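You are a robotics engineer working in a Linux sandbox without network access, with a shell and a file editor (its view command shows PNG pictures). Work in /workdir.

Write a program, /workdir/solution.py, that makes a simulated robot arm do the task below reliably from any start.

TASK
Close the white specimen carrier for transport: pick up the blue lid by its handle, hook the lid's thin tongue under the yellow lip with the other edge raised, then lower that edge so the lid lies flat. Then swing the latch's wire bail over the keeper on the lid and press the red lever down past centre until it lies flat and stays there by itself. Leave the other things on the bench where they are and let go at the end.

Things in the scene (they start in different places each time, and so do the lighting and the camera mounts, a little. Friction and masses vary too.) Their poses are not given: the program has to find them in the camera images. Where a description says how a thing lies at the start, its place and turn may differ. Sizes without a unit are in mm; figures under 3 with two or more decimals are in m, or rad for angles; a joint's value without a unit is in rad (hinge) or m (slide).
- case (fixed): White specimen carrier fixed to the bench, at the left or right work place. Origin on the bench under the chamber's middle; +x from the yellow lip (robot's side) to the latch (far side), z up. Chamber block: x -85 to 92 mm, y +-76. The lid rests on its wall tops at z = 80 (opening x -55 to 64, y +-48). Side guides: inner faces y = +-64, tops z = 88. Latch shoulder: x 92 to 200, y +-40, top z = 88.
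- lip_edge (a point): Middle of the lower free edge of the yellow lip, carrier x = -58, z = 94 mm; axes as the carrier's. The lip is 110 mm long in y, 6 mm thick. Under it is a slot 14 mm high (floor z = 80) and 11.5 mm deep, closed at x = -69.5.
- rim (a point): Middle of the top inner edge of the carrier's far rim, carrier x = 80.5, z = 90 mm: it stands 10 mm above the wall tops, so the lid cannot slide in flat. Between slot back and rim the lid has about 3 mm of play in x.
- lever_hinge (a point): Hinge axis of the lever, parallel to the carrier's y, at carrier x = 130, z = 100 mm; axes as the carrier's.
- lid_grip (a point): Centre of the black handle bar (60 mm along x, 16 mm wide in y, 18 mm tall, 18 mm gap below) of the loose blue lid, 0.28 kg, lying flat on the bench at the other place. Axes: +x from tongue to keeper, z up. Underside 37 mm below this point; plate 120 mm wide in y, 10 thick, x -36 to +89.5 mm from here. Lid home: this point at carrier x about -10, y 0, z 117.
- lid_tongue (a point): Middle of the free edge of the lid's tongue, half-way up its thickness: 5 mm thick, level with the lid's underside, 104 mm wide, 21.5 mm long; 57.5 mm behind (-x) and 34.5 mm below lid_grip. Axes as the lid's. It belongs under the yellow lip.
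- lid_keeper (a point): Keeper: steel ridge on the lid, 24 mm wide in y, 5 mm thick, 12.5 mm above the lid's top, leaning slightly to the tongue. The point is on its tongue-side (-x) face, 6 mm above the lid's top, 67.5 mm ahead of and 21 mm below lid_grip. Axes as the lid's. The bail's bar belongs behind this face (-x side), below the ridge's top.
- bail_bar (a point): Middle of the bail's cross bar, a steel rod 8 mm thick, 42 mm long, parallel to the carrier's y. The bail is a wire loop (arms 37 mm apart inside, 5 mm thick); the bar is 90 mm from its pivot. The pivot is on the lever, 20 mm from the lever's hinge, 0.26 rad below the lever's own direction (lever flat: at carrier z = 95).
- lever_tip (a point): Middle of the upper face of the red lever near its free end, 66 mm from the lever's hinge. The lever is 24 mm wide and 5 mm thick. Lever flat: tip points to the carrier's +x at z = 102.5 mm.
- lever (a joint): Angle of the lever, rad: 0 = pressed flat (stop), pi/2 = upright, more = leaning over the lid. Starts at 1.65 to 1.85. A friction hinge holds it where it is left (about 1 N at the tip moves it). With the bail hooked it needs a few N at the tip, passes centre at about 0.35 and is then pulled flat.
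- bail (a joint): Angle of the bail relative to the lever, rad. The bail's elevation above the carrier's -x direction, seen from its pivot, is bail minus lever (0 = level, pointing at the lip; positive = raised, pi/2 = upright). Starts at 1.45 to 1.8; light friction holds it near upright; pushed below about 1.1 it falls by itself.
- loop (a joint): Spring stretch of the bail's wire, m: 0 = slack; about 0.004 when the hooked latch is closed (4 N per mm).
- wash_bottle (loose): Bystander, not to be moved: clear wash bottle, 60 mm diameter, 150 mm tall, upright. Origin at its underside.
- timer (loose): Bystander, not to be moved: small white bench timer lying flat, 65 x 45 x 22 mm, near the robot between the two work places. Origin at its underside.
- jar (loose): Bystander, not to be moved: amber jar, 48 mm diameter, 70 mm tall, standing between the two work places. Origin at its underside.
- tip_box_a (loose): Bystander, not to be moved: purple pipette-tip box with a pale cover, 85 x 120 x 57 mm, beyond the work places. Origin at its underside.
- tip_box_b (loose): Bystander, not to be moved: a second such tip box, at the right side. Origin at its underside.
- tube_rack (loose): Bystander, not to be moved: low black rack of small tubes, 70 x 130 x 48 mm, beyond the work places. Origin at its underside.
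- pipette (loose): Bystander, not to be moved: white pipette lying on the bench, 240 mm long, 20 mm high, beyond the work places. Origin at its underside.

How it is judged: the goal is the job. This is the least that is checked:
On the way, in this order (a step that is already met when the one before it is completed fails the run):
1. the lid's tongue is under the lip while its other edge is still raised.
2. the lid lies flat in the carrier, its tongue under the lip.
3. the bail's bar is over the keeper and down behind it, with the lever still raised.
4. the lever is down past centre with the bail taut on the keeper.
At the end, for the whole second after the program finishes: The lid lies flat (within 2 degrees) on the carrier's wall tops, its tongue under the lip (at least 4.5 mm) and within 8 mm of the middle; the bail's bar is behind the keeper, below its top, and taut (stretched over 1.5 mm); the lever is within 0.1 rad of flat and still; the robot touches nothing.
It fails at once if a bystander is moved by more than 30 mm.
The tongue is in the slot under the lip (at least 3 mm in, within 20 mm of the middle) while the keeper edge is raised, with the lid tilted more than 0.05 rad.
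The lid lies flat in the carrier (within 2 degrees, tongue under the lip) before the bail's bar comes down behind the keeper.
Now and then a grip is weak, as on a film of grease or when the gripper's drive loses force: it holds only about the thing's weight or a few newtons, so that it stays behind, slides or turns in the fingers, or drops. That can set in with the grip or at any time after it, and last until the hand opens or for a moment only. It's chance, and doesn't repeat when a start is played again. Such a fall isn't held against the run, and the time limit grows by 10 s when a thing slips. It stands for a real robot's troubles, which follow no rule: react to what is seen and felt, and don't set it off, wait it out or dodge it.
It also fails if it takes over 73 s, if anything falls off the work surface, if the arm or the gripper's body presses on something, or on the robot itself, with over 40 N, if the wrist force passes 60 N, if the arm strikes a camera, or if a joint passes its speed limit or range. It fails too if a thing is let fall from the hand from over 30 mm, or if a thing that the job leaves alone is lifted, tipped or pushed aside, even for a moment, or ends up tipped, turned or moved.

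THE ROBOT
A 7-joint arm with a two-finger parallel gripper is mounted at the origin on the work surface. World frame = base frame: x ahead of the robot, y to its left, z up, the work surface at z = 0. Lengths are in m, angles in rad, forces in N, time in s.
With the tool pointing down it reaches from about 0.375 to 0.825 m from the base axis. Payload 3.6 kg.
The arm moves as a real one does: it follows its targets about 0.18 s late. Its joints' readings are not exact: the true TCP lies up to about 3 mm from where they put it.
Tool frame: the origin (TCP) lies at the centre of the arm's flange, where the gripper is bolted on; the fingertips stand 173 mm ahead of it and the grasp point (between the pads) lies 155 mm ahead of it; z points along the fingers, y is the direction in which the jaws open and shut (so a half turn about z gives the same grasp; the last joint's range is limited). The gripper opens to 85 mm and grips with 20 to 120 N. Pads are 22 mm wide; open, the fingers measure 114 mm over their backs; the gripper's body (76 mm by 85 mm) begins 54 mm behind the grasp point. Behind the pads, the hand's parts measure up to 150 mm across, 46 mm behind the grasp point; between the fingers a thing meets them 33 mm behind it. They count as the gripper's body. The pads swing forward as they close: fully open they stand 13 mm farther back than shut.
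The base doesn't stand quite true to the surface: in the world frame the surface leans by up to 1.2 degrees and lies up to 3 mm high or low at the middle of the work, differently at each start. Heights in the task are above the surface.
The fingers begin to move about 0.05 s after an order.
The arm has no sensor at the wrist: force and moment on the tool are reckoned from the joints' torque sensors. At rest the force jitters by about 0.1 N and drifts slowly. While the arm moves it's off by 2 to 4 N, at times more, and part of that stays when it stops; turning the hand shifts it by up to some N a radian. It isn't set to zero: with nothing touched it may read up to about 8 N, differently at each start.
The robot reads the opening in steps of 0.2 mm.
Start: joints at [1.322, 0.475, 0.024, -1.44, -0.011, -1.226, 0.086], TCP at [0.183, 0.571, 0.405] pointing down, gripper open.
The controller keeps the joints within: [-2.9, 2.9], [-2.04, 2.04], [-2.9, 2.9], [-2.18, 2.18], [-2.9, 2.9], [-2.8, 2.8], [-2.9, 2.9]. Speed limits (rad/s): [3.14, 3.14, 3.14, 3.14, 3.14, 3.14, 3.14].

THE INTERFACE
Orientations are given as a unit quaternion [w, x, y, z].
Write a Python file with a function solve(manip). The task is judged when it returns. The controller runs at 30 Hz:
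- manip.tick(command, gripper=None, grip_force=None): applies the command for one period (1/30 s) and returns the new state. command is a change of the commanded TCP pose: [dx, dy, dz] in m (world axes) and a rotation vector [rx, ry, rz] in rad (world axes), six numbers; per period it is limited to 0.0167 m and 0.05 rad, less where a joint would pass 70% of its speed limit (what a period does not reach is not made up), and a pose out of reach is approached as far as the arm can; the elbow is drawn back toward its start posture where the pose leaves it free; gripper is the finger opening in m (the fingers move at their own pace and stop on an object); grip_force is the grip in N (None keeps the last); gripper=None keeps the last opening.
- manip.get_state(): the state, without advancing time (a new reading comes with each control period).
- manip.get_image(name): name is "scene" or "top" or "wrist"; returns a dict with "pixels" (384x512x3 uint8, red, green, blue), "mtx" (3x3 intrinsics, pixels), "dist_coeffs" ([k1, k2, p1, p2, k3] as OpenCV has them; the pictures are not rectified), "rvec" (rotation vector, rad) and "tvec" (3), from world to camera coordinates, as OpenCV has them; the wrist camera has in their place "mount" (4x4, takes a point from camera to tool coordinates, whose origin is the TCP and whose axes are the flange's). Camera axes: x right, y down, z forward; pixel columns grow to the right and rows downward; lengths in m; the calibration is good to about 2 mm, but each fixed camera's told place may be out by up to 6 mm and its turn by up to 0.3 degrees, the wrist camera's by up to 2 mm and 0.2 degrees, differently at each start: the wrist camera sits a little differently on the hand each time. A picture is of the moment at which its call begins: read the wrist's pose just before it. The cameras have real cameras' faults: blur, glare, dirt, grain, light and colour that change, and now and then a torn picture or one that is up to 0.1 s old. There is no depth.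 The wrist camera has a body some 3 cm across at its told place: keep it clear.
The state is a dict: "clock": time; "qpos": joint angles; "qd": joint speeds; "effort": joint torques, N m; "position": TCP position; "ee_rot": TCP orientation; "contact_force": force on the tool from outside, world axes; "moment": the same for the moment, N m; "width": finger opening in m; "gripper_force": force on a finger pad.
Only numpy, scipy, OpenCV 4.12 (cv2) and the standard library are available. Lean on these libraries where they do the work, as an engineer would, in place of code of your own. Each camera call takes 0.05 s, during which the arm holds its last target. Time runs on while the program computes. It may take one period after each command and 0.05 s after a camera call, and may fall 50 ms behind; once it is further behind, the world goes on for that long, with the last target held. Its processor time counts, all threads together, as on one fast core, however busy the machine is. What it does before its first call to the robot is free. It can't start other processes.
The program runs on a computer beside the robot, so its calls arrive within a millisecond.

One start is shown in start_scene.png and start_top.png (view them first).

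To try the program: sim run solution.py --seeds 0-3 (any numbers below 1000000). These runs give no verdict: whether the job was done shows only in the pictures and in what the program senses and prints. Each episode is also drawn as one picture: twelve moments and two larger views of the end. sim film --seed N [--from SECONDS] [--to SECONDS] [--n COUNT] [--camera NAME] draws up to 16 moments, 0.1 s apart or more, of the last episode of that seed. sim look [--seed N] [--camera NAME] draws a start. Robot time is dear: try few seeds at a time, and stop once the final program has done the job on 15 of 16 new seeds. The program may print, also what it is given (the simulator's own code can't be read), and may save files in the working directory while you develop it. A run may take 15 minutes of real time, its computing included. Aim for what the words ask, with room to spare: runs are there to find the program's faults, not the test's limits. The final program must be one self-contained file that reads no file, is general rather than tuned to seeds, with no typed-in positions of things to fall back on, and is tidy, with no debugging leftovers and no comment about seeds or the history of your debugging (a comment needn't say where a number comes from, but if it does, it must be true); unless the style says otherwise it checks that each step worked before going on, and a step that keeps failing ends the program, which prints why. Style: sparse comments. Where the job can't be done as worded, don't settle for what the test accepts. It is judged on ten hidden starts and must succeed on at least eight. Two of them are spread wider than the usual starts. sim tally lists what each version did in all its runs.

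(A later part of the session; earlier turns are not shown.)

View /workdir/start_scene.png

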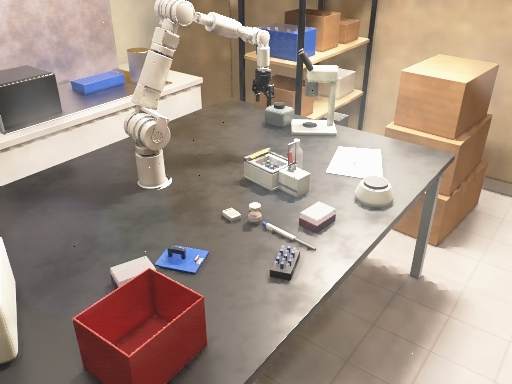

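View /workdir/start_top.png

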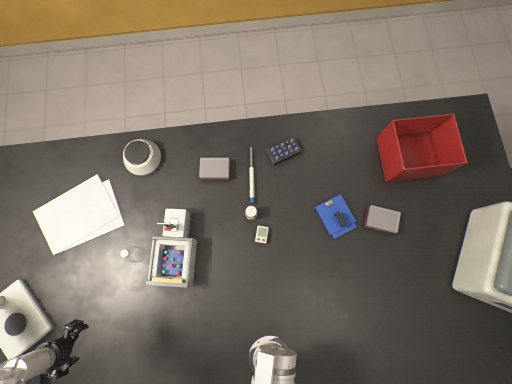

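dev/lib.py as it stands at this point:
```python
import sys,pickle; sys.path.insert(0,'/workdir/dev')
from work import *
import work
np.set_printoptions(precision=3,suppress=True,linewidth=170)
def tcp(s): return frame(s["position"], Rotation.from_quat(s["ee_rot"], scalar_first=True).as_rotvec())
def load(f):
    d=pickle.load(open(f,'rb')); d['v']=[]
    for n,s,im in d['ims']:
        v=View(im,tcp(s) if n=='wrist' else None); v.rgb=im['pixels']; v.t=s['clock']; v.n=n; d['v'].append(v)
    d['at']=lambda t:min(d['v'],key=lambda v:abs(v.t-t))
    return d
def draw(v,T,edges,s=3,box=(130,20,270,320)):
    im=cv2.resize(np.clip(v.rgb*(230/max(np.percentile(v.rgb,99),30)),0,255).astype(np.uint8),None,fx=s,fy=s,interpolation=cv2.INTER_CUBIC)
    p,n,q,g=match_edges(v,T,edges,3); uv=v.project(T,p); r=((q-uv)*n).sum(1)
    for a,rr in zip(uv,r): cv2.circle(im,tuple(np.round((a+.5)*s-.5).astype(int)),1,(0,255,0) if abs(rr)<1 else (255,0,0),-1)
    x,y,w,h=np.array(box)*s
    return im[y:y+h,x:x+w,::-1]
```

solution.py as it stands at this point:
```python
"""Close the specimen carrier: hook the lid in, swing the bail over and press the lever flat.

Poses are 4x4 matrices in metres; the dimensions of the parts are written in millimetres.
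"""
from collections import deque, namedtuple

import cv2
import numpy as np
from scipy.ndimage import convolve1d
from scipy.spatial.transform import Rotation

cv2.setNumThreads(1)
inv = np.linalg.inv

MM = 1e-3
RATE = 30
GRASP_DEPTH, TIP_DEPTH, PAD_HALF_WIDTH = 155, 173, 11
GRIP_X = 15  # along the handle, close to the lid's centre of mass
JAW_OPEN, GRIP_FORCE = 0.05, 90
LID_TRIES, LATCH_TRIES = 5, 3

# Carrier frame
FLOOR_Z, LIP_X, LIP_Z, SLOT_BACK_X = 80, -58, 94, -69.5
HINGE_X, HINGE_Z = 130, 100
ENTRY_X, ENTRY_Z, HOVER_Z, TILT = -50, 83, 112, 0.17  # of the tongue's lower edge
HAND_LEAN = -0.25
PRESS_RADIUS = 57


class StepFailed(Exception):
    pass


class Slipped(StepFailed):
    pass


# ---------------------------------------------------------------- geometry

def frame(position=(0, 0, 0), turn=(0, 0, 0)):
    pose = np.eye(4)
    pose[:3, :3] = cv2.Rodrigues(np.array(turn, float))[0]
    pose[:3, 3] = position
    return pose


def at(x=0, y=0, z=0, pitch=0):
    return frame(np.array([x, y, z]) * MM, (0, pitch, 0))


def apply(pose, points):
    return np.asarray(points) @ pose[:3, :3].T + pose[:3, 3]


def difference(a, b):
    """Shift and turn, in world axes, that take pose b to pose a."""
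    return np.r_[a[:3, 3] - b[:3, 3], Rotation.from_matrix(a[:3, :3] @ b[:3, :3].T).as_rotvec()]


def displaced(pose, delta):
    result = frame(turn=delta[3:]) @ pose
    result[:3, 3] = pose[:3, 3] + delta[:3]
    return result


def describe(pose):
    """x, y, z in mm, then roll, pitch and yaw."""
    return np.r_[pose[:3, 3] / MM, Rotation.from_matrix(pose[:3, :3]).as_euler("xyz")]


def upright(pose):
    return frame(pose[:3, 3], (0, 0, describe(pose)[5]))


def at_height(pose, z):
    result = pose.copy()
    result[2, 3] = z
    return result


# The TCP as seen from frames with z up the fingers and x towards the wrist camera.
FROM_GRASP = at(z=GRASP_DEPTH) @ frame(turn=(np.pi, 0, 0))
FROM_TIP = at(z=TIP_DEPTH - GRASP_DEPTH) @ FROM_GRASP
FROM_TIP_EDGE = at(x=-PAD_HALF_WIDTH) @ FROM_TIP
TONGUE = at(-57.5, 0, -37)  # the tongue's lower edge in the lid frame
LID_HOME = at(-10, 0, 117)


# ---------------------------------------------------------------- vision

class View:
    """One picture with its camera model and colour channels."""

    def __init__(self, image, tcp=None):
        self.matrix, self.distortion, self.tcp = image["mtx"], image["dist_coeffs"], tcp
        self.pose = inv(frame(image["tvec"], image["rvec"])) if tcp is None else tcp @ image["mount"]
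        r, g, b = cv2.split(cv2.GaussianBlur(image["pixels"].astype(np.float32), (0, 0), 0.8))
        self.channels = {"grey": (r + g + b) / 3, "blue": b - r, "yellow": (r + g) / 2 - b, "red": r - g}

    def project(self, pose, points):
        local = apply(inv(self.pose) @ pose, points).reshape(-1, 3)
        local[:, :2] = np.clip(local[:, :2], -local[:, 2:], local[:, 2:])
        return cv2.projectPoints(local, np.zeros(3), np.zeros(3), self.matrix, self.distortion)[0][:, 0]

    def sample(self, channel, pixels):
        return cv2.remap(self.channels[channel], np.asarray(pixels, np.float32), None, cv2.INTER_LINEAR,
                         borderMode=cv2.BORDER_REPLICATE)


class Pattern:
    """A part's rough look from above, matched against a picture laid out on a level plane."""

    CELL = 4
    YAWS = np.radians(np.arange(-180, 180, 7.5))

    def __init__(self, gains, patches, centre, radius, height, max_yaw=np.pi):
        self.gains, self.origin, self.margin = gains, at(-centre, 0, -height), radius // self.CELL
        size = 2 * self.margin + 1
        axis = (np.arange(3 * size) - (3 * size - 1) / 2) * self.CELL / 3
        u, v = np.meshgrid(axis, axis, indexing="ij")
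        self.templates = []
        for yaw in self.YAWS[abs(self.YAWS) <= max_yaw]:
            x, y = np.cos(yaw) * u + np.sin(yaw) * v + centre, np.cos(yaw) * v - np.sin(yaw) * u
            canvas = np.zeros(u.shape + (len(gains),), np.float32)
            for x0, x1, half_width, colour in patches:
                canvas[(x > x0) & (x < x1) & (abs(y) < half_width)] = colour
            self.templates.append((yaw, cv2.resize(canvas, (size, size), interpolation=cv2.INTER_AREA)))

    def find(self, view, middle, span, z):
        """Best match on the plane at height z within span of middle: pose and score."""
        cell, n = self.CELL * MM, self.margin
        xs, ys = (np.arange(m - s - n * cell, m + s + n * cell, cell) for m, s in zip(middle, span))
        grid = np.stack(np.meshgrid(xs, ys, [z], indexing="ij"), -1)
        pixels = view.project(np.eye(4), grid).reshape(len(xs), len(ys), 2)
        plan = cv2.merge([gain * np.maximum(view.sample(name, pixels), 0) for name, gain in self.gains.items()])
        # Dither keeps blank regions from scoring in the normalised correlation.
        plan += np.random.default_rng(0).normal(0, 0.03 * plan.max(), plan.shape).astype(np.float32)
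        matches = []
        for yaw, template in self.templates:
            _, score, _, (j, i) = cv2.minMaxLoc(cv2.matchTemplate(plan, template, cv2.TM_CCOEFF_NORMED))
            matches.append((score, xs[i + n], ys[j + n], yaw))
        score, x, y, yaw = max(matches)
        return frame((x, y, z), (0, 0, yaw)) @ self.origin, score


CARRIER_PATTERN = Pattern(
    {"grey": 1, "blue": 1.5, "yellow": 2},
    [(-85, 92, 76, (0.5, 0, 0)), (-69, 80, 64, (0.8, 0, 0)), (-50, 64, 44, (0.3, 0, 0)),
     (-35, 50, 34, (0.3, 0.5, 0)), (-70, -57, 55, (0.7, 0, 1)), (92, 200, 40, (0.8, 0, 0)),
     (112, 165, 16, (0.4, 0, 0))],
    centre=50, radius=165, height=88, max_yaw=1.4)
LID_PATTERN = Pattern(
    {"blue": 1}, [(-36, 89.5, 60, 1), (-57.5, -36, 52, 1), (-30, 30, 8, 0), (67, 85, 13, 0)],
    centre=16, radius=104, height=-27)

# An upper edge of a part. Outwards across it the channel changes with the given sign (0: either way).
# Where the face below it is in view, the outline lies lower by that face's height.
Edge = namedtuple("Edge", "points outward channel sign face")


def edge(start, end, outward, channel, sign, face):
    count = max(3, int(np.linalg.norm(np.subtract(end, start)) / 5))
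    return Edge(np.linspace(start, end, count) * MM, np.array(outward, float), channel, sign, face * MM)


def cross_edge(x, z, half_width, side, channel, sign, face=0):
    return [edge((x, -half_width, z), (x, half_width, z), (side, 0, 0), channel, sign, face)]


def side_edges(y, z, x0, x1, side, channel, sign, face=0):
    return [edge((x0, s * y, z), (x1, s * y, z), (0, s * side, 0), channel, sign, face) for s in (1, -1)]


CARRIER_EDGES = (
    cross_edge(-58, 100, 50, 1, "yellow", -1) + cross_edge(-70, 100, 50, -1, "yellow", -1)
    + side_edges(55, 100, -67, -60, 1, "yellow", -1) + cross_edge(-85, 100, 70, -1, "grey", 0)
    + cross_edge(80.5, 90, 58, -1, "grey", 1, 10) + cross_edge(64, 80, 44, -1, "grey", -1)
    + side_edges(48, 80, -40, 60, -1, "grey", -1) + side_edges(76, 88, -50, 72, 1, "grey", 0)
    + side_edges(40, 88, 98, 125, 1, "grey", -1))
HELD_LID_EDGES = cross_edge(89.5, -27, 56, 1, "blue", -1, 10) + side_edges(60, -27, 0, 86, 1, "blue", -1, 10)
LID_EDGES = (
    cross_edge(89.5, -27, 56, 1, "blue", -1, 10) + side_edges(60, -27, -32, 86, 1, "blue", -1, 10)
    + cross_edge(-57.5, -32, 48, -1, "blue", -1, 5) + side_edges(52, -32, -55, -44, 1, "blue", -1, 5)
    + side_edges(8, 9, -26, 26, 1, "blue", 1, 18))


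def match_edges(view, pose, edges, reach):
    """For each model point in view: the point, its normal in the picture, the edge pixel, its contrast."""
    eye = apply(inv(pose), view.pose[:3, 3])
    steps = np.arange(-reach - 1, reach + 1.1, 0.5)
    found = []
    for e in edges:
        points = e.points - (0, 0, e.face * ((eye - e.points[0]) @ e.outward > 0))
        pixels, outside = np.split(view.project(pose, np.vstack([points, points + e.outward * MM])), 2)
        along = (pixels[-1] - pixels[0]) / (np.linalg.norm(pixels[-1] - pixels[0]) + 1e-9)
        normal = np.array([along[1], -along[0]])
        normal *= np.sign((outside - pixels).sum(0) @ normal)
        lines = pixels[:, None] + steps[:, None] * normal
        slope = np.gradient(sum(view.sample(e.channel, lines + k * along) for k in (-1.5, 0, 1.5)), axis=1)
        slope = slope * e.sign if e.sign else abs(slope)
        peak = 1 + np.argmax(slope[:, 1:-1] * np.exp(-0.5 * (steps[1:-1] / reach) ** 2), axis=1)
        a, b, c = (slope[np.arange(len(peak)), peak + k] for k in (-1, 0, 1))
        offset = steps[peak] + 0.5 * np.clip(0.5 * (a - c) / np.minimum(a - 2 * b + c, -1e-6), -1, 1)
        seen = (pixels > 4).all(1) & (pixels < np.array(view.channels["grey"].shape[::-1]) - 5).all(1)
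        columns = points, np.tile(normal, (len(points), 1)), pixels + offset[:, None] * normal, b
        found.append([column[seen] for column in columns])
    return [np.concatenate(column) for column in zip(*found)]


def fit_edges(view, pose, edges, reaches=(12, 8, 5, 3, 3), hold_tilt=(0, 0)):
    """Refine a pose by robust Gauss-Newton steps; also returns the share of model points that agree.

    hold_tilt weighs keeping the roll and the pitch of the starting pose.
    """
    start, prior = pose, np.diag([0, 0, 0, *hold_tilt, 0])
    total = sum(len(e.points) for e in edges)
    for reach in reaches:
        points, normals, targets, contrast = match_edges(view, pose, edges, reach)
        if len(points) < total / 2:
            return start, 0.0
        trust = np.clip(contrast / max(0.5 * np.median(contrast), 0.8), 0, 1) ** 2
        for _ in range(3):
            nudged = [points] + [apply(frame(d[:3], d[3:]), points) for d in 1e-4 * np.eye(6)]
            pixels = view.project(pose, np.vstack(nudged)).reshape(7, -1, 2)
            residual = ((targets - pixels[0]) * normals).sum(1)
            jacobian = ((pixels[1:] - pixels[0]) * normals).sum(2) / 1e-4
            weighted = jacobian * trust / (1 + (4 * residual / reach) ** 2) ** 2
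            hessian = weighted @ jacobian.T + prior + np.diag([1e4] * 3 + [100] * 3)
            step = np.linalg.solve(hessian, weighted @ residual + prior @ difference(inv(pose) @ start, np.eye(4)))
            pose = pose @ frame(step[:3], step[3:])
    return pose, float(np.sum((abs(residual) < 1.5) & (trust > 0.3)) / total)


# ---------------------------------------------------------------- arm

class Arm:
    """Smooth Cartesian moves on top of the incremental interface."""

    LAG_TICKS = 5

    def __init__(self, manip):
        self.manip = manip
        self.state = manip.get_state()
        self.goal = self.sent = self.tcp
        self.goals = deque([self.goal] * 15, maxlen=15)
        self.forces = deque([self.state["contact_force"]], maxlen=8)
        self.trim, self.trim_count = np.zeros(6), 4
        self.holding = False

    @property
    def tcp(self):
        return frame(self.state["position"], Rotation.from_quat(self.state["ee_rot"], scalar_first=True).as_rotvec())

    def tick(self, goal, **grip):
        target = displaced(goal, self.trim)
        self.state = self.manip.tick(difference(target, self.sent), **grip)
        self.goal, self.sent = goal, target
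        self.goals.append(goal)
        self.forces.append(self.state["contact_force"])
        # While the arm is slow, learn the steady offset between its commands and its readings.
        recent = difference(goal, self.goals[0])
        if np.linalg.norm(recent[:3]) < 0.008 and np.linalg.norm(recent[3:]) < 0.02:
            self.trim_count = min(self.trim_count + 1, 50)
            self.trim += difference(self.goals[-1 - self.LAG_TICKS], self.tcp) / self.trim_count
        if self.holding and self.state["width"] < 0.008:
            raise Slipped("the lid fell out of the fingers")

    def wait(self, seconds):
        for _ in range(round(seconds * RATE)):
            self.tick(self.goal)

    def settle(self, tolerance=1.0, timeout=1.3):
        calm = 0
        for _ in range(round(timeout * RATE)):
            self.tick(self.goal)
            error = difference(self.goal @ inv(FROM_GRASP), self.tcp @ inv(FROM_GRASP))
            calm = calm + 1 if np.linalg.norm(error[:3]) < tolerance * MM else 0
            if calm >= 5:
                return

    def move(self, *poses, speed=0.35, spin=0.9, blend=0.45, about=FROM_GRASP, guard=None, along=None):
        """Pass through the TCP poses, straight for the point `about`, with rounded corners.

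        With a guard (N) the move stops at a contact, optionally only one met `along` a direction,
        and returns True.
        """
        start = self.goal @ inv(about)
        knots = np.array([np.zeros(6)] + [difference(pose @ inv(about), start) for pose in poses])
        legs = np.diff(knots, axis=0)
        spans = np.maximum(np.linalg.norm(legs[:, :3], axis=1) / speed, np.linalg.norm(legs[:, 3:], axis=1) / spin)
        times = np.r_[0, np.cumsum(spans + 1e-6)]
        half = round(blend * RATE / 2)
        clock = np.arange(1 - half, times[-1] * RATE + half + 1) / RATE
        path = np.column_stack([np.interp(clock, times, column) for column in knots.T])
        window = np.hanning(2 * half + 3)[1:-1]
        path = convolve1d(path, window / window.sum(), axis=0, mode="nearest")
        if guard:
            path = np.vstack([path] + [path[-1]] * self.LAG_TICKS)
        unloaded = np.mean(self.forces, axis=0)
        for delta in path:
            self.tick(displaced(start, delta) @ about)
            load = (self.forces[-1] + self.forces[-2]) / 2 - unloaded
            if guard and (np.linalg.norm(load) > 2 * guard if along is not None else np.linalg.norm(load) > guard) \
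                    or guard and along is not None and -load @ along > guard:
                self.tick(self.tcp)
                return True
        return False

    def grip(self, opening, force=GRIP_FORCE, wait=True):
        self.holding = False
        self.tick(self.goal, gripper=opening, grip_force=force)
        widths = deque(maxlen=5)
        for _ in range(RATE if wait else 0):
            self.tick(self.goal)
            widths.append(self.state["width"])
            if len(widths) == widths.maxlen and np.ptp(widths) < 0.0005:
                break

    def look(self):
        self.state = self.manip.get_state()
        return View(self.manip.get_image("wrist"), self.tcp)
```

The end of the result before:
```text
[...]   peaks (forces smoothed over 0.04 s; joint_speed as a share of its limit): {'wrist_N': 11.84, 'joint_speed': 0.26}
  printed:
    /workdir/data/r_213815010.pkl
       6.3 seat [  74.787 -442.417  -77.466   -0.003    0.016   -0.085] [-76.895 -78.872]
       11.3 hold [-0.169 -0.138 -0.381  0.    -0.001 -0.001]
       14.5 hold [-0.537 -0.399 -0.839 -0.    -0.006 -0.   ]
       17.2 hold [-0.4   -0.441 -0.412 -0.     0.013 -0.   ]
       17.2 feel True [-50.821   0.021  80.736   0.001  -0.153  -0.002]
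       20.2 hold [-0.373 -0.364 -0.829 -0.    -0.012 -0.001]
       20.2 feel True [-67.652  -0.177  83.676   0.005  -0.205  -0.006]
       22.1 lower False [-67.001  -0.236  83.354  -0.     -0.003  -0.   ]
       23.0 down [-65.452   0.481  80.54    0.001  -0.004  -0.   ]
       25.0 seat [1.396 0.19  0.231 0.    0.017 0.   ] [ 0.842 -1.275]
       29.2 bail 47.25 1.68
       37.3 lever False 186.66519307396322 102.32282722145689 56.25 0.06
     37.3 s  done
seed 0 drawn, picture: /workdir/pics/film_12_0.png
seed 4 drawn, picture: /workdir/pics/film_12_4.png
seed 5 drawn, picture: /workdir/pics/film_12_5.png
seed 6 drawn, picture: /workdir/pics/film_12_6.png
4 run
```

```bash
cd /workdir; cat > dev/z.py <<'E'
from lib import *
def tr(f,a,b,k=3):
    d=load(f); C=d['C']; print(f)
    for s,g in d['log'][::k]:
        if a<s['clock']<b: 
            A=inv(FROM_GRASP)@at(-72.5,0,-37); print(round(s['clock'],2),describe(inv(C)@g@A)[:3].round(1),describe(inv(C)@tcp(s)@A)[[0,1,2,4]].round(2),(s['contact_force']@C[:3,:3]).round(1),round(s['width']*1e3,1),round(s['gripper_force'],1))
    return d
d=tr('data/r_213814878.pkl',9.8,12.6); e=tr('data/r_213814986.pkl',16,19.5); tr('data/r_213815010.pkl',19.4,23.8)
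ims=[d['at'](10.3),d['at'](11.5),e['at'](15),e['at'](18.1),e['at'](21.2),e['at'](22.6)]
g=[v.rgb for v in ims]
cv2.imwrite('pics/z0.png',np.vstack([np.hstack(g[:3]),np.hstack(g[3:])])[...,::-1])
E
python3 dev/z.py
```

View /workdir/pics/z0.png

```text
data/r_213814878.pkl
9.88 [ 193.2 -468.7    0.6] [ 193.17 -469.02    0.69   -0.  ] [ 4.5 -2.4 -2.5] 39.2 0.0
9.98 [ 193.2 -468.7    0.6] [ 193.12 -469.01    0.57   -0.  ] [ 4.6 -2.9 -1.8] 24.2 0.0
10.08 [ 193.2 -468.7    0.6] [ 193.13 -469.13    0.79   -0.  ] [ 4.4 -0.4  4.5] 14.4 90.6
10.18 [ 193.2 -468.7    0.6] [ 193.12 -469.14    0.79   -0.  ] [5.  0.3 8.9] 14.4 91.3
10.38 [ 193.2 -468.7    0.6] [ 193.11 -469.1     0.3    -0.  ] [ 4.3 -1.   1.2] 15.7 17.8
10.48 [ 193.2 -468.7    1.8] [ 193.1  -469.11    0.23   -0.  ] [ 4.7 -0.4  0.8] 15.7 17.0
10.58 [ 193.2 -468.7    5.6] [ 193.07 -469.1     0.22   -0.  ] [ 5.3 -0.7 -0.2] 15.7 16.8
10.68 [ 193.2 -468.6   10.6] [ 191.51 -468.43    2.03    0.  ] [ 5.6 -0.5 -3.9] 15.7 15.6
10.78 [ 193.2 -468.6   15.6] [ 190.64 -468.49    6.52    0.  ] [ 3.9 -0.2 -3. ] 15.7 13.4
10.88 [ 193.2 -468.6   20.6] [ 190.38 -468.48   12.      0.  ] [ 3.6  0.6 -3.2] 15.7 12.4
10.98 [ 193.1 -468.6   24.4] [ 190.9  -468.48   17.7     0.  ] [ 5.  -0.4 -5.8] 15.5 16.5
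11.08 [ 193.1 -468.6   25.6] [ 191.47 -468.59   22.15    0.  ] [ 3.2 -1.  -5.9] 15.3 16.5
11.18 [ 193.1 -468.6   25.6] [ 192.14 -468.71   24.41    0.  ] [ 3.3 -1.1 -6. ] 15.1 16.5
11.28 [ 193.1 -468.6   25.6] [ 192.44 -468.76   25.23   -0.  ] [ 2.2 -1.3 -6.2] 14.8 16.5
11.53 [ 193.1 -468.6   25.6] [ 192.82 -468.86   25.67   -0.  ] [ 2.1 -0.7 -5.6] 14.6 16.5
11.68 [ 193.1 -468.6   25.6] [ 192.9  -468.87   25.74   -0.  ] [ 2.4 -0.4 -5.7] 14.6 16.5
11.78 [ 193.1 -468.6   25.6] [ 192.96 -468.88   25.79   -0.  ] [ 3.  -0.5 -5.9] 14.6 16.5
11.88 [ 193.1 -468.6   25.5] [ 193.04 -468.89   25.83   -0.  ] [ 3.  -0.7 -6. ] 14.4 16.5
11.98 [ 193.1 -468.6   24.3] [ 193.1  -468.89   25.83   -0.  ] [ 3.4 -0.5 -5.6] 14.4 16.6
12.08 [ 193.2 -468.6   21.6] [ 193.75 -469.     25.7    -0.  ] [ 3.2  0.  -4. ] 14.4 16.7
12.18 [ 193.2 -468.6   18.6] [ 195.28 -469.18   25.41   -0.01] [ 3.   0.2 -4.7] 14.4 16.8
12.28 [ 193.2 -468.6   15.6] [ 196.53 -469.12   23.6    -0.01] [2.2 0.7 0.6] 14.4 25.7
12.38 [ 196.5 -469.1   23.6] [ 196.23 -469.24   20.86   -0.01] [ 2.7  0.  -1.4] 16.7 0.0
12.48 [ 196.5 -469.1   23.6] [ 195.79 -469.4    20.98   -0.01] [ 4.7  0.3 -1.7] 31.1 0.0
12.58 [ 196.5 -469.1   23.6] [ 195.22 -469.34   21.1    -0.01] [ 5.   0.9 -1.7] 45.9 0.0
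data/r_213814986.pkl
16.01 [-51.7   0.   89.8] [-51.72  -0.71  91.02  -0.16] [ 0.8 -3.1 -2.1] 15.0 65.4
16.11 [-51.7   0.   89.8] [-51.71  -0.69  90.27  -0.16] [ 0.7 -2.1 -2.5] 15.0 65.4
16.21 [-51.7   0.   89.8] [-51.7   -0.67  90.01  -0.16] [ 1.4 -3.1 -2.6] 15.0 65.4
16.31 [-51.7   0.   89.6] [-51.69  -0.63  89.88  -0.16] [ 1.7 -3.  -2.9] 15.0 65.4
16.41 [-51.7   0.   88.9] [-51.68  -0.6   89.65  -0.16] [ 1.6 -3.3 -3.2] 15.0 65.4
16.51 [-51.7   0.   88. ] [-51.7   -0.58  89.08  -0.16] [ 3.3 -3.7 -2.5] 15.0 65.4
16.61 [-51.7   0.   87.1] [-51.73  -0.57  88.3   -0.16] [ 3.5 -2.2 -2.1] 15.0 65.4
16.71 [-51.7   0.   86.2] [-51.73  -0.46  87.42  -0.16] [ 2.3 -1.6 -2. ] 15.0 65.4
16.81 [-51.7   0.   85.3] [-51.73  -0.45  86.53  -0.16] [ 0.9 -4.1 -0.3] 15.0 65.4
16.91 [-51.7   0.   84.4] [-51.73  -0.43  85.63  -0.16] [ 1.1 -2.8  0.2] 15.0 65.4
17.01 [-51.7   0.   83.5] [-51.73  -0.43  84.73  -0.16] [ 0.7 -2.6 -0.4] 15.0 65.4
17.11 [-51.7   0.   82.6] [-51.73  -0.43  83.84  -0.16] [ 0.2 -3.3 -1.1] 15.0 65.4
17.21 [-51.7   0.   81.7] [-51.73  -0.43  82.94  -0.16] [ 1.3 -1.5 -2.2] 15.0 65.4
17.31 [-51.7   0.   80.8] [-51.66  -0.42  82.07  -0.16] [ 1.5 -1.4 -2. ] 15.0 65.3
17.41 [-51.7   0.   79.9] [-51.69  -0.42  81.17  -0.16] [ 1.7 -2.1 -2.5] 15.0 64.3
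17.51 [-51.7   0.   79. ] [-51.7   -0.42  80.26  -0.16] [ 1.8 -1.9 -3.9] 15.0 63.4
17.61 [-51.7   0.   78.2] [-51.71  -0.42  79.36  -0.16] [ 1.2 -1.7 -3.8] 15.0 62.5
17.71 [-51.7   0.   77.8] [-51.72  -0.39  78.57  -0.16] [ 1.3 -2.1 -3.4] 15.0 61.8
17.81 [-51.7   0.   77.8] [-51.71  -0.46  78.19  -0.16] [ 0.9 -2.4 -2.2] 15.0 61.7
17.91 [-51.7   0.   77.8] [-51.68  -0.52  78.1   -0.16] [ 1.2 -2.7 -1.7] 15.0 61.8
18.06 [-51.7  -0.5  78.1] [-51.67  -0.57  78.03  -0.16] [ 1.1 -2.4 -1.6] 15.0 61.8
18.21 [-51.7  -0.5  78.1] [-51.72  -0.59  77.98  -0.16] [ 0.7 -2.6 -1.4] 15.0 61.8
18.31 [-51.7  -0.5  78.1] [-51.75  -0.69  77.98  -0.16] [ 1.3 -1.9 -1.2] 15.0 61.8
18.41 [-51.7  -0.5  78.1] [-51.78  -0.78  77.98  -0.16] [ 1.2 -2.1 -1.2] 15.0 61.8
18.51 [-51.7  -0.5  78.1] [-51.8   -0.85  77.98  -0.16] [ 1.2 -2.2 -1.3] 15.0 63.7
18.61 [-51.7  -0.5  78.1] [-51.82  -0.9   77.98  -0.16] [ 1.3 -2.  -1.1] 15.0 63.7
18.71 [-51.7  -0.5  78.1] [-51.82  -0.91  77.97  -0.16] [ 0.8 -2.1 -0.8] 15.0 63.7
18.81 [-51.7  -0.5  78.1] [-51.82  -0.91  77.97  -0.16] [ 0.9 -2.2 -0.8] 15.0 63.7
18.91 [-51.7  -0.5  78.1] [-51.69  -1.02  77.99  -0.16] [ 1.5 -2.1 -0. ] 25.8 0.0
19.01 [-51.7  -0.5  78.1] [-51.72  -1.03  77.96  -0.16] [ 0.9 -2.3 -0.1] 40.6 0.0
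19.11 [-51.7  -0.5  78.1] [-51.72  -1.04  77.97  -0.16] [ 1.2 -2.4 -0.1] 50.0 0.0
19.21 [-51.7  -0.5  78.1] [-51.67  -0.99  77.97  -0.16] [ 0.5 -1.7  0.3] 50.0 0.0
19.31 [-51.7  -0.5  78.3] [-51.62  -0.88  77.95  -0.16] [ 0.7 -1.9  0.7] 50.0 0.0
19.41 [-52.6  -0.5  84. ] [-51.67  -0.85  77.97  -0.16] [ 1.5 -2.1  0.9] 50.0 0.0
data/r_213815010.pkl
19.41 [-64.9   0.   83.5] [-62.62   0.09  84.26  -0.18] [ 2.9 -0.  -0.9] 14.4 89.4
19.51 [-66.3   0.   83.5] [-64.03   0.09  84.26  -0.18] [ 2.  -0.6 -2.4] 14.4 89.4
19.61 [-67.7   0.   83.5] [-65.43   0.09  84.25  -0.18] [ 2.8 -1.8 -2.7] 14.4 89.4
19.71 [-69.1   0.   83.5] [-66.83   0.08  84.25  -0.18] [ 2.  -1.7 -1.5] 14.4 89.4
19.81 [-70.5   0.   83.5] [-67.75   0.33  84.36  -0.19] [ 3.9 -0.9 -1.1] 14.4 89.4
19.91 [-71.9   0.   83.5] [-67.74   0.41  84.43  -0.19] [ 4.6  0.3 -0.7] 14.4 89.4
20.01 [-73.    0.   83.5] [-68.05   0.26  84.76  -0.19] [ 7.8  1.6 -1.4] 14.4 89.2
20.16 [-68.1   0.2  84.9] [-67.89  -0.24  85.11  -0.19] [ 5.9  2.2 -2.1] 14.4 89.1
20.31 [-68.1   0.2  84.9] [-67.79  -0.64  85.2   -0.19] [ 4.4  1.3 -1.3] 14.4 89.2
20.41 [-68.1   0.2  84.8] [-67.81  -0.6   85.2   -0.19] [ 4.8  1.1 -1.2] 14.4 89.3
20.51 [-68.    0.2  84.8] [-67.98  -0.69  86.06  -0.19] [ 4.7 -0.8 -2.8] 14.4 89.3
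20.61 [-68.    0.2  84.8] [-67.91  -0.56  87.18  -0.18] [ 4.3 -2.6 -2.3] 14.4 89.2
20.71 [-67.9   0.1  84.7] [-67.78  -0.53  86.9   -0.17] [ 3.8  0.4 -2.6] 14.4 89.3
20.81 [-67.8   0.1  84.7] [-67.82  -0.41  86.26  -0.15] [ 3.7  0.3 -2.8] 14.4 89.3
20.91 [-67.7   0.1  84.6] [-67.86  -0.25  85.74  -0.14] [ 2. -1. -3.] 14.4 89.4
21.01 [-67.7   0.1  84.6] [-67.89  -0.16  85.39  -0.12] [ 1.9 -1.7 -1.7] 14.4 89.5
21.11 [-67.6   0.1  84.5] [-67.94  -0.09  85.23  -0.11] [ 3.  -2.5 -2.4] 14.4 89.5
21.21 [-67.5   0.   84.5] [-67.99   0.    85.15  -0.1 ] [ 1.3 -1.3 -3.5] 14.4 89.5
21.31 [-67.5   0.   84.4] [-68.04   0.12  85.11  -0.08] [ 3.2 -1.4 -1.6] 14.4 89.5
21.41 [-67.4   0.   84.4] [-68.09   0.31  85.07  -0.07] [ 1.6 -1.8 -0.8] 14.4 89.4
21.51 [-67.3  -0.   84.3] [-68.13   0.64  85.03  -0.05] [ 0.2 -0.4 -1. ] 14.4 89.5
21.61 [-67.2  -0.   84.3] [-68.09   1.16  84.98  -0.04] [ 3.  -0.5 -2.3] 14.4 89.5
21.71 [-67.2  -0.   84.2] [-68.1    0.99  84.95  -0.02] [ 1.2 -0.8 -1.7] 14.4 89.4
21.81 [-67.1  -0.1  84.2] [-67.72   0.37  84.85  -0.01] [ 0.8 -0.4 -3. ] 14.4 89.4
21.91 [-67.1  -0.1  84.2] [-67.27  -0.    84.78  -0.  ] [ 0.8  0.7 -2.9] 14.4 89.4
22.01 [-67.1  -0.1  84.2] [-67.03  -0.24  84.76   0.01] [ 1.6  0.5 -3.5] 14.4 89.4
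22.11 [-67.1  -0.1  84.2] [-66.95  -0.29  84.81   0.01] [-0.4  1.9 -3.2] 14.4 89.4
22.21 [-67.1  -0.1  84.1] [-66.9   -0.27  84.86   0.01] [-0.1  1.7 -2.7] 14.4 89.4
22.31 [-67.1  -0.1  83.6] [-66.89  -0.23  84.79   0.01] [-0.5  1.6 -2.7] 14.4 89.4
22.41 [-67.1  -0.1  82.9] [-66.96  -0.23  84.53   0.01] [-0.8  0.8 -2.8] 14.4 89.4
22.51 [-67.1  -0.1  82.1] [-67.02  -0.24  84.09   0.01] [-1.2  0.4 -3.7] 14.4 89.4
22.61 [-67.1  -0.1  81.3] [-66.42   0.04  83.46   0.01] [-0.8  0.5 -4.6] 14.4 89.4
22.71 [-67.1  -0.1  80.5] [-65.9    0.28  82.82   0.01] [-0.1  1.3 -4.9] 14.4 89.4
22.81 [-67.1  -0.1  79.7] [-65.54   0.39  82.32   0.01] [-0.3  1.2 -1.3] 14.4 89.8
22.91 [-67.1  -0.1  79.2] [-65.41   0.42  82.02   0.01] [-1.7  1.2  7.2] 14.4 91.0
23.01 [-65.4   0.4  82. ] [-65.4    0.42  81.99   0.01] [-2.6  1.1  9.9] 14.4 91.4
23.11 [-65.4   0.4  82. ] [-65.07   0.58  81.84   0.01] [0.6 0.1 0.3] 25.3 0.0
23.21 [-65.4   0.4  82. ] [-64.91   0.68  81.7    0.01] [ 1.4 -0.5  1.1] 40.2 0.0
23.31 [-65.4   0.4  82. ] [-65.03   0.7   81.63   0.01] [-0.1 -2.  -0.1] 49.8 0.0
23.41 [-65.4   0.4  82. ] [-64.97   0.52  81.64   0.01] [-0.  -1.4  1. ] 50.0 0.0
23.51 [-65.4   0.4  82.2] [-65.     0.41  81.69   0.01] [-0.5 -2.   0.8] 50.0 0.0
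23.61 [-65.4   0.4  88. ] [-65.6    0.1   81.91   0.01] [ 0.4 -1.3  1.3] 50.0 0.0
23.71 [-65.3   0.4 101.8] [-67.35  -0.69  86.06   0.01] [ 0.4 -0.3 -0.9] 50.0 0.0
```

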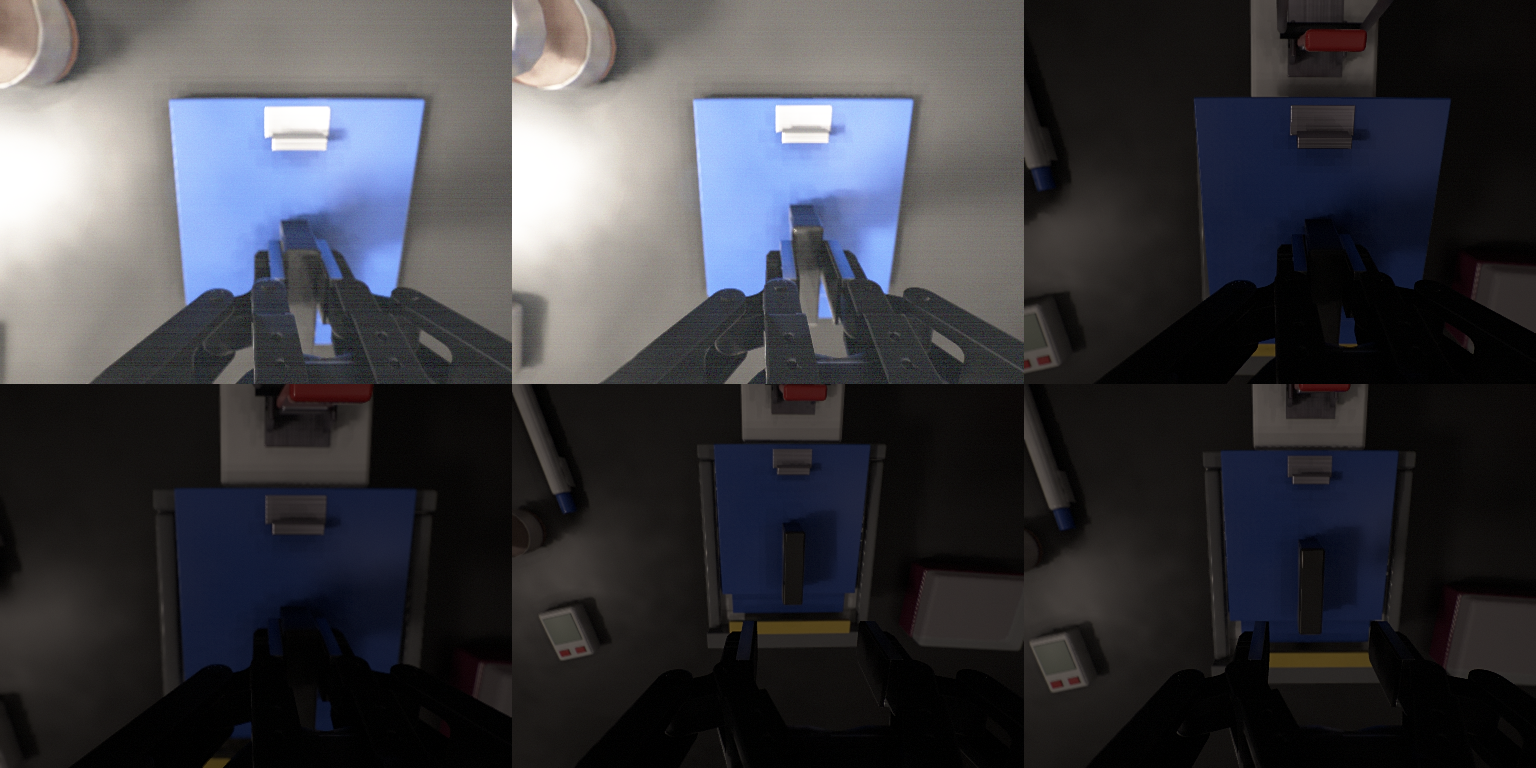

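```bash
cd /workdir; cat > dev/ed.py <<'E'
s=open('/workdir/dev/work.py').read()
def between(a,b,new):
    global s
    i=s.index(a); j=s.index(b,i); s=s[:i]+new+s[j:]
def rep(a,b):
    global s
    assert s.count(a)==1,(a,s.count(a)); s=s.replace(a,b)
def save(): open('/workdir/dev/work.py','w').write(s)
E
cd dev; python3 - <<'E'
from ed import *
between('def bar_position','def lever_angle','''def end_of_blue(view, carrier, xs, ys, z):
    """The carrier x (mm) at which the lid's blue ends across the whole width ys; NaN if it does not."""
    pixels = view.project(carrier, grid(xs, ys, [z])).reshape(len(xs), -1, 2)
    blueness = np.percentile(view.sample("blue", pixels) / (view.sample("grey", pixels) + 3), 85, axis=1)
    ended = blueness < 0.55 * np.median(blueness[xs < xs[0] + 8])
    return xs[np.argmax(ended)] if ended.any() else np.nan


def bar_lead(view, carrier):
    """How far (mm) the bar's near side lies behind the keeper's face; zero if no bar crosses the lid."""
    bar = end_of_blue(view, carrier, np.arange(27, 62, 0.25), np.linspace(-19, 19, 20), BAR_Z)
    lid_end = end_of_blue(view, carrier, np.arange(62, 90, 0.25), np.r_[-50:-34:2, 36:52:2], FLOOR_Z + 10)
    return np.nan_to_num(lid_end - KEEPER_INSET - bar)


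''')
between('KEEPER_X, BAR_Z','ENTRY_X, HOVER','''BAR_Z, KEEPER_INSET = 95, 22  # the keeper's face lies this far from the lid's end
HOOKED_LEAD = 4.5
''')
rep('''The bar's carrier x in mm and the lever's angle, each''','''The bar's lead on the keeper and the lever's angle, each''')
rep('(bar_position(view','(bar_lead(view')
rep('''bar_x, angle = self.read_latch()
            DBG('bail',bar_x,angle)
            if bar_x < KEEPER_X - BAR_RADIUS + 1:''','''lead, angle = self.read_latch()
            DBG('bail',lead,angle)
            if lead > HOOKED_LEAD:''')
rep('''bar_x, angle = self.read_latch()
            DBG('lever',jammed,x,z,bar_x,angle)''','''lead, angle = self.read_latch()
            DBG('lever',jammed,x,z,lead,angle)''')
rep('if bar_x > SLACK_BAR_X - 1.5:','if lead < HOOKED_LEAD:')
rep("the bail is not taut on the keeper","the bail is not behind the keeper")
rep('def measure(self, fit, tolerance, failure):','def measure(self, fit, tolerance, failure, least_quality=0.55):')
rep('if quality > 0.55:','if quality > least_quality:')
rep('''0.8, Slipped("the lid is not where it was gripped"))''','''0.8, Slipped("the lid is not where it was gripped"), least_quality=0.78)''')
rep('''                x += 0.5
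''','''                x -= 0.5
''')
rep("SURVEY_HEIGHT = 0.235","SURVEY_HEIGHT = 0.245")
rep('''        if self.holding and self.state["width"] < 0.008:
            raise Slipped("the lid fell out of the fingers")
''','''        if self.holding and self.state["width"] < 0.008:
            raise Slipped("the lid fell out of the fingers")
        if self.holding and self.state["gripper_force"] < self.least_grip:
            raise Slipped("the grip has gone weak")
''')
rep('''        self.holding = self.near_contact = False
''','''        self.holding = self.near_contact = False
        self.least_grip = 0
''')
rep('''arm.move(lid @ at(GRIP_X - 20, 0, 75) @ FROM_GRASP, speed=0.25)
''','''if arm.move(lid @ at(GRIP_X - 20, 0, 75) @ FROM_GRASP, speed=0.2, guard=2 * BUMP_FORCE):
            raise StepFailed("the hand met something above the lid")
''')
between('''        self.back_out()
''','    def tongue(self)','''
    def lift(self):
        """Raise the lid to carrying height; until it leaves its place, a weak grip sends it back down."""
        arm = self.arm
        arm.least_grip = 0.85 * GRIP_FORCE
        self.back_out()
        if arm.move(at(z=15) @ arm.goal, speed=0.05, blend=0.25, guard=BUMP_FORCE):
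            raise StepFailed("the lid is caught")
        self.check_hold()
        tongue = self.tongue_goal()
        self.move_tongue(at_height(upright(tongue), max(tongue[2, 3], (HOVER_Z + 6) * MM)), speed=0.22, blend=0.3)
        arm.least_grip = 0

    def tongue_goal(self):
        return inv(self.carrier) @ self.arm.goal @ self.held @ TONGUE

''')
rep('''at(depth) @ inv(self.carrier) @ self.arm.goal @ self.held @ TONGUE, speed=0.025,
                             guard''','''at(depth) @ self.tongue_goal(), speed=0.025, guard''')
between('''        tongue = inv(self.carrier) @ self.arm.goal''','        self.rest = self.carrier @','''        y = self.tongue()[1]
        via = [at(ENTRY_X - 25, np.sign(y) * 150, HOVER_Z + 6)] if abs(y) > 70 else []
        self.move_tongue(*via, at(ENTRY_X - 10, 0, HOVER_Z + 3, -TILT), at(ENTRY_X, 0, HOVER_Z, -TILT),
                         speed=0.3 if via else 0.08, spin=0.8, blend=0.55)
''')
rep('''                self.carry()
''','''                self.lift()
                self.carry()
''')
between('    def set_down','    def release','''    def set_down(self):
        arm = self.arm
        arm.holding = False
        if self.rest is not None and arm.state["width"] > 0.008:
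            arm.wait(0.2)
            drop = (arm.goal[2, 3] - self.rest[2, 3]) / MM
            if drop > 45:
                arm.move(at(z=35) @ self.rest, speed=0.15, blend=0.25, guard=BUMP_FORCE)
            if drop > 8:
                arm.move(self.rest, speed=0.03, spin=0.2, blend=0.25, guard=BUMP_FORCE, along=(0, 0, -1))
        return self.let_go()

''')
rep('''            if score > 0.5:''','''            DBG('spot',name,score,describe(pose))
            if score > 0.45:''')
save()
E
cat > z.py <<'E'
from lib import *
import glob
for f in sorted(glob.glob('../data/r_*')):
    d=load(f); C=d['C']
    q=[a[2] for t,a in d['ev'] if a[0]=='fit' and abs(a[1][3])>3]
    gf=[(round(s['clock'],1),round(s['gripper_force'])) for s,_ in d['log'] if .011<s['width']<.017 and s['gripper_force']<85]
    print(f,np.sort(q)[:6],gf[:4],len(gf))
    for t,a in d['ev']:
        if a[0] in('bail','lever','seat'): print('    ',a[0],bar_lead(d['at'](t-.05),C),end='')
    print()
E
python3 z.py; cd ..; for i in $(seq 100 123); do sim look --seed $i --camera top; done | tail -1; ls pics | head -60
```

```text
../data/r_213545682.pkl [1. 1. 1. 1. 1. 1.] [(10.8, 66), (23.5, 14), (24.6, 0)] 3
     seat 13.0     seat 0.0
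../data/r_213642003.pkl [1. 1. 1. 1. 1. 1.] [(10.3, 68), (22.8, 12), (24.0, 0)] 3
     seat 0.0     seat 0.0     bail 14.5     lever 6.5
../data/r_213642004.pkl [1. 1. 1. 1. 1. 1.] [(10.1, 64), (22.4, 16), (29.1, 78), (30.1, 1)] 10
     seat 0.0     seat 0.0     seat 0.0     seat 0.0     seat 0.0
../data/r_213642082.pkl [1. 1. 1. 1. 1. 1.] [(9.8, 67), (21.8, 13), (22.9, 0)] 3
     seat 13.0     seat 0.0     bail 15.0     lever 6.25
../data/r_213814878.pkl [0.679 0.679 0.679 0.679 1.    1.   ] [(10.1, 64), (10.3, 21), (10.4, 18), (10.4, 17)] 60
     seat 0.0     seat 0.0     seat 0.0     bail 17.75     lever 6.75
../data/r_213814985.pkl [1. 1. 1. 1. 1. 1.] [(9.1, 71), (21.3, 7), (22.4, 0)] 3
     seat 17.75     seat 0.0     bail 17.25     lever 6.75
../data/r_213814986.pkl [1. 1. 1. 1. 1. 1.] [(10.3, 69), (14.4, 82), (14.4, 69), (14.4, 67)] 133
     seat 13.0     seat 0.0     seat 0.0     bail 18.75     lever 6.25
../data/r_213815010.pkl [1. 1. 1. 1. 1. 1.] [(9.9, 65), (23.0, 15), (24.2, 0)] 3
     seat 13.0     seat 0.0     bail 15.0     lever 6.75
picture: /workdir/pics/look_27.png
film_12_0.png
film_12_4.png
film_12_5.png
film_12_6.png
film_3_0.png
film_3_1.png
film_4_2.png
film_5_3.png
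film_8_0.png
film_8_1.png
film_8_2.png
g0.png
g1.png
look_1.png
look_10.png
look_11.png
look_12.png
look_13.png
look_14.png
look_15.png
look_16.png
look_17.png
look_18.png
look_19.png
look_2.png
look_20.png
look_21.png
look_22.png
look_23.png
look_24.png
look_25.png
look_26.png
look_27.png
look_3.png
look_4.png
look_5.png
look_6.png
look_7.png
look_8.png
look_9.png
part_0_3.png
z0.png
z1.png
```

```bash
cd /workdir/dev; python3 - <<'E'
from ed import *
rep('''        calm = 0
''','''        calm, self.near_contact = 0, False
''')
save()
E
cat > z.py <<'E'
from lib import *
cal=pickle.load(open('../data/p0_12961264.pkl','rb'))['top']; ims=[]
for i in range(4,28):
    p=cv2.imread(f'../pics/look_{i}.png')[...,::-1].copy(); v=View(dict(cal,pixels=p))
    C,a=CARRIER_PATTERN.find(v,Job.WORK_MIDDLE,Job.WORK_SPAN,.088); L,b=LID_PATTERN.find(v,Job.WORK_MIDDLE,Job.WORK_SPAN,.01)
    print(i+96,round(a,2),describe(C)[[0,1,5]].round(2),round(b,2),describe(L)[[0,1,5]].round(2))
    for T,P in ((C,[(-85,76,88),(92,76,88),(200,0,88),(92,-76,88),(-85,-76,88)]),(L,[(-57,52,-27),(89,60,-27),(89,-60,-27),(-57,-52,-27),(0,0,-27)])):
        cv2.polylines(p,[v.project(T,np.array(P)*MM).round().astype(np.int32)],True,(0,255,0))
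    ims.append(p[110:320,90:420])
cv2.imwrite('../pics/z0.png',np.vstack([np.hstack(ims[i:i+6]) for i in range(0,24,6)])[...,::-1])
E
python3 z.py
```

View /workdir/pics/z0.png

```text
100 0.85 [500.43 212.53  -0.13] 0.95 [ 503.22 -156.12    0.39]
101 0.79 [ 504. -294.    0.] 0.94 [618.14 144.09  -0.13]
102 0.8 [408.43 264.53  -0.13] 0.94 [ 582.14 -204.09    0.13]
103 0.74 [ 464.43 -296.53    0.13] 0.95 [590.14 211.91   0.13]
104 0.82 [556.43 264.53  -0.13] 0.95 [ 446.14 -251.91   -0.13]
105 0.63 [536. 226.   0.] 0.94 [ 394. -306.    0.]
106 0.75 [ 472.43 -179.47   -0.13] 0.95 [558.55  26.14  -0.26]
107 0.76 [488.43 123.47   0.13] 0.96 [ 435.22 -276.12    0.39]
108 0.8 [468.43 264.53  -0.13] 0.94 [ 366.55 -326.14    0.26]
109 0.78 [ 552. -134.    0.] 0.95 [554.14 131.91   0.13]
110 0.74 [ 548. -142.    0.] 0.95 [506.14  83.91   0.13]
111 0.77 [440. 198.   0.] 0.95 [ 483.22 -156.12    0.39]
112 0.84 [449.7  238.94  -0.26] 0.96 [ 490.55 -177.86   -0.26]
113 0.68 [532.  38.   0.] 0.96 [ 455.22 -139.88   -0.39]
114 0.75 [ 528. -198.    0.] 0.95 [494. 134.   0.]
115 0.67 [ 544.43 -120.53    0.13] 0.94 [562.14 232.09  -0.13]
116 0.6 [520.43 235.47   0.13] 0.91 [ 574. -206.    0.]
117 0.83 [520. 166.   0.] 0.95 [ 430.14 -215.91   -0.13]
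118 0.79 [ 448.43 -331.47   -0.13] 0.93 [451.22 235.88   0.39]
119 0.83 [416.43 268.53  -0.13] 0.95 [ 475.22 -343.88   -0.39]
120 0.82 [492.43 207.47   0.13] 0.94 [ 562. -106.    0.]
121 0.72 [464. 126.   0.] 0.93 [ 510.14 -267.91   -0.13]
122 0.77 [492.43 252.53  -0.13] 0.94 [ 591.22 -107.88   -0.39]
123 0.7 [ 516.43 -147.47   -0.13] 0.95 [450.14 224.09  -0.13]
```

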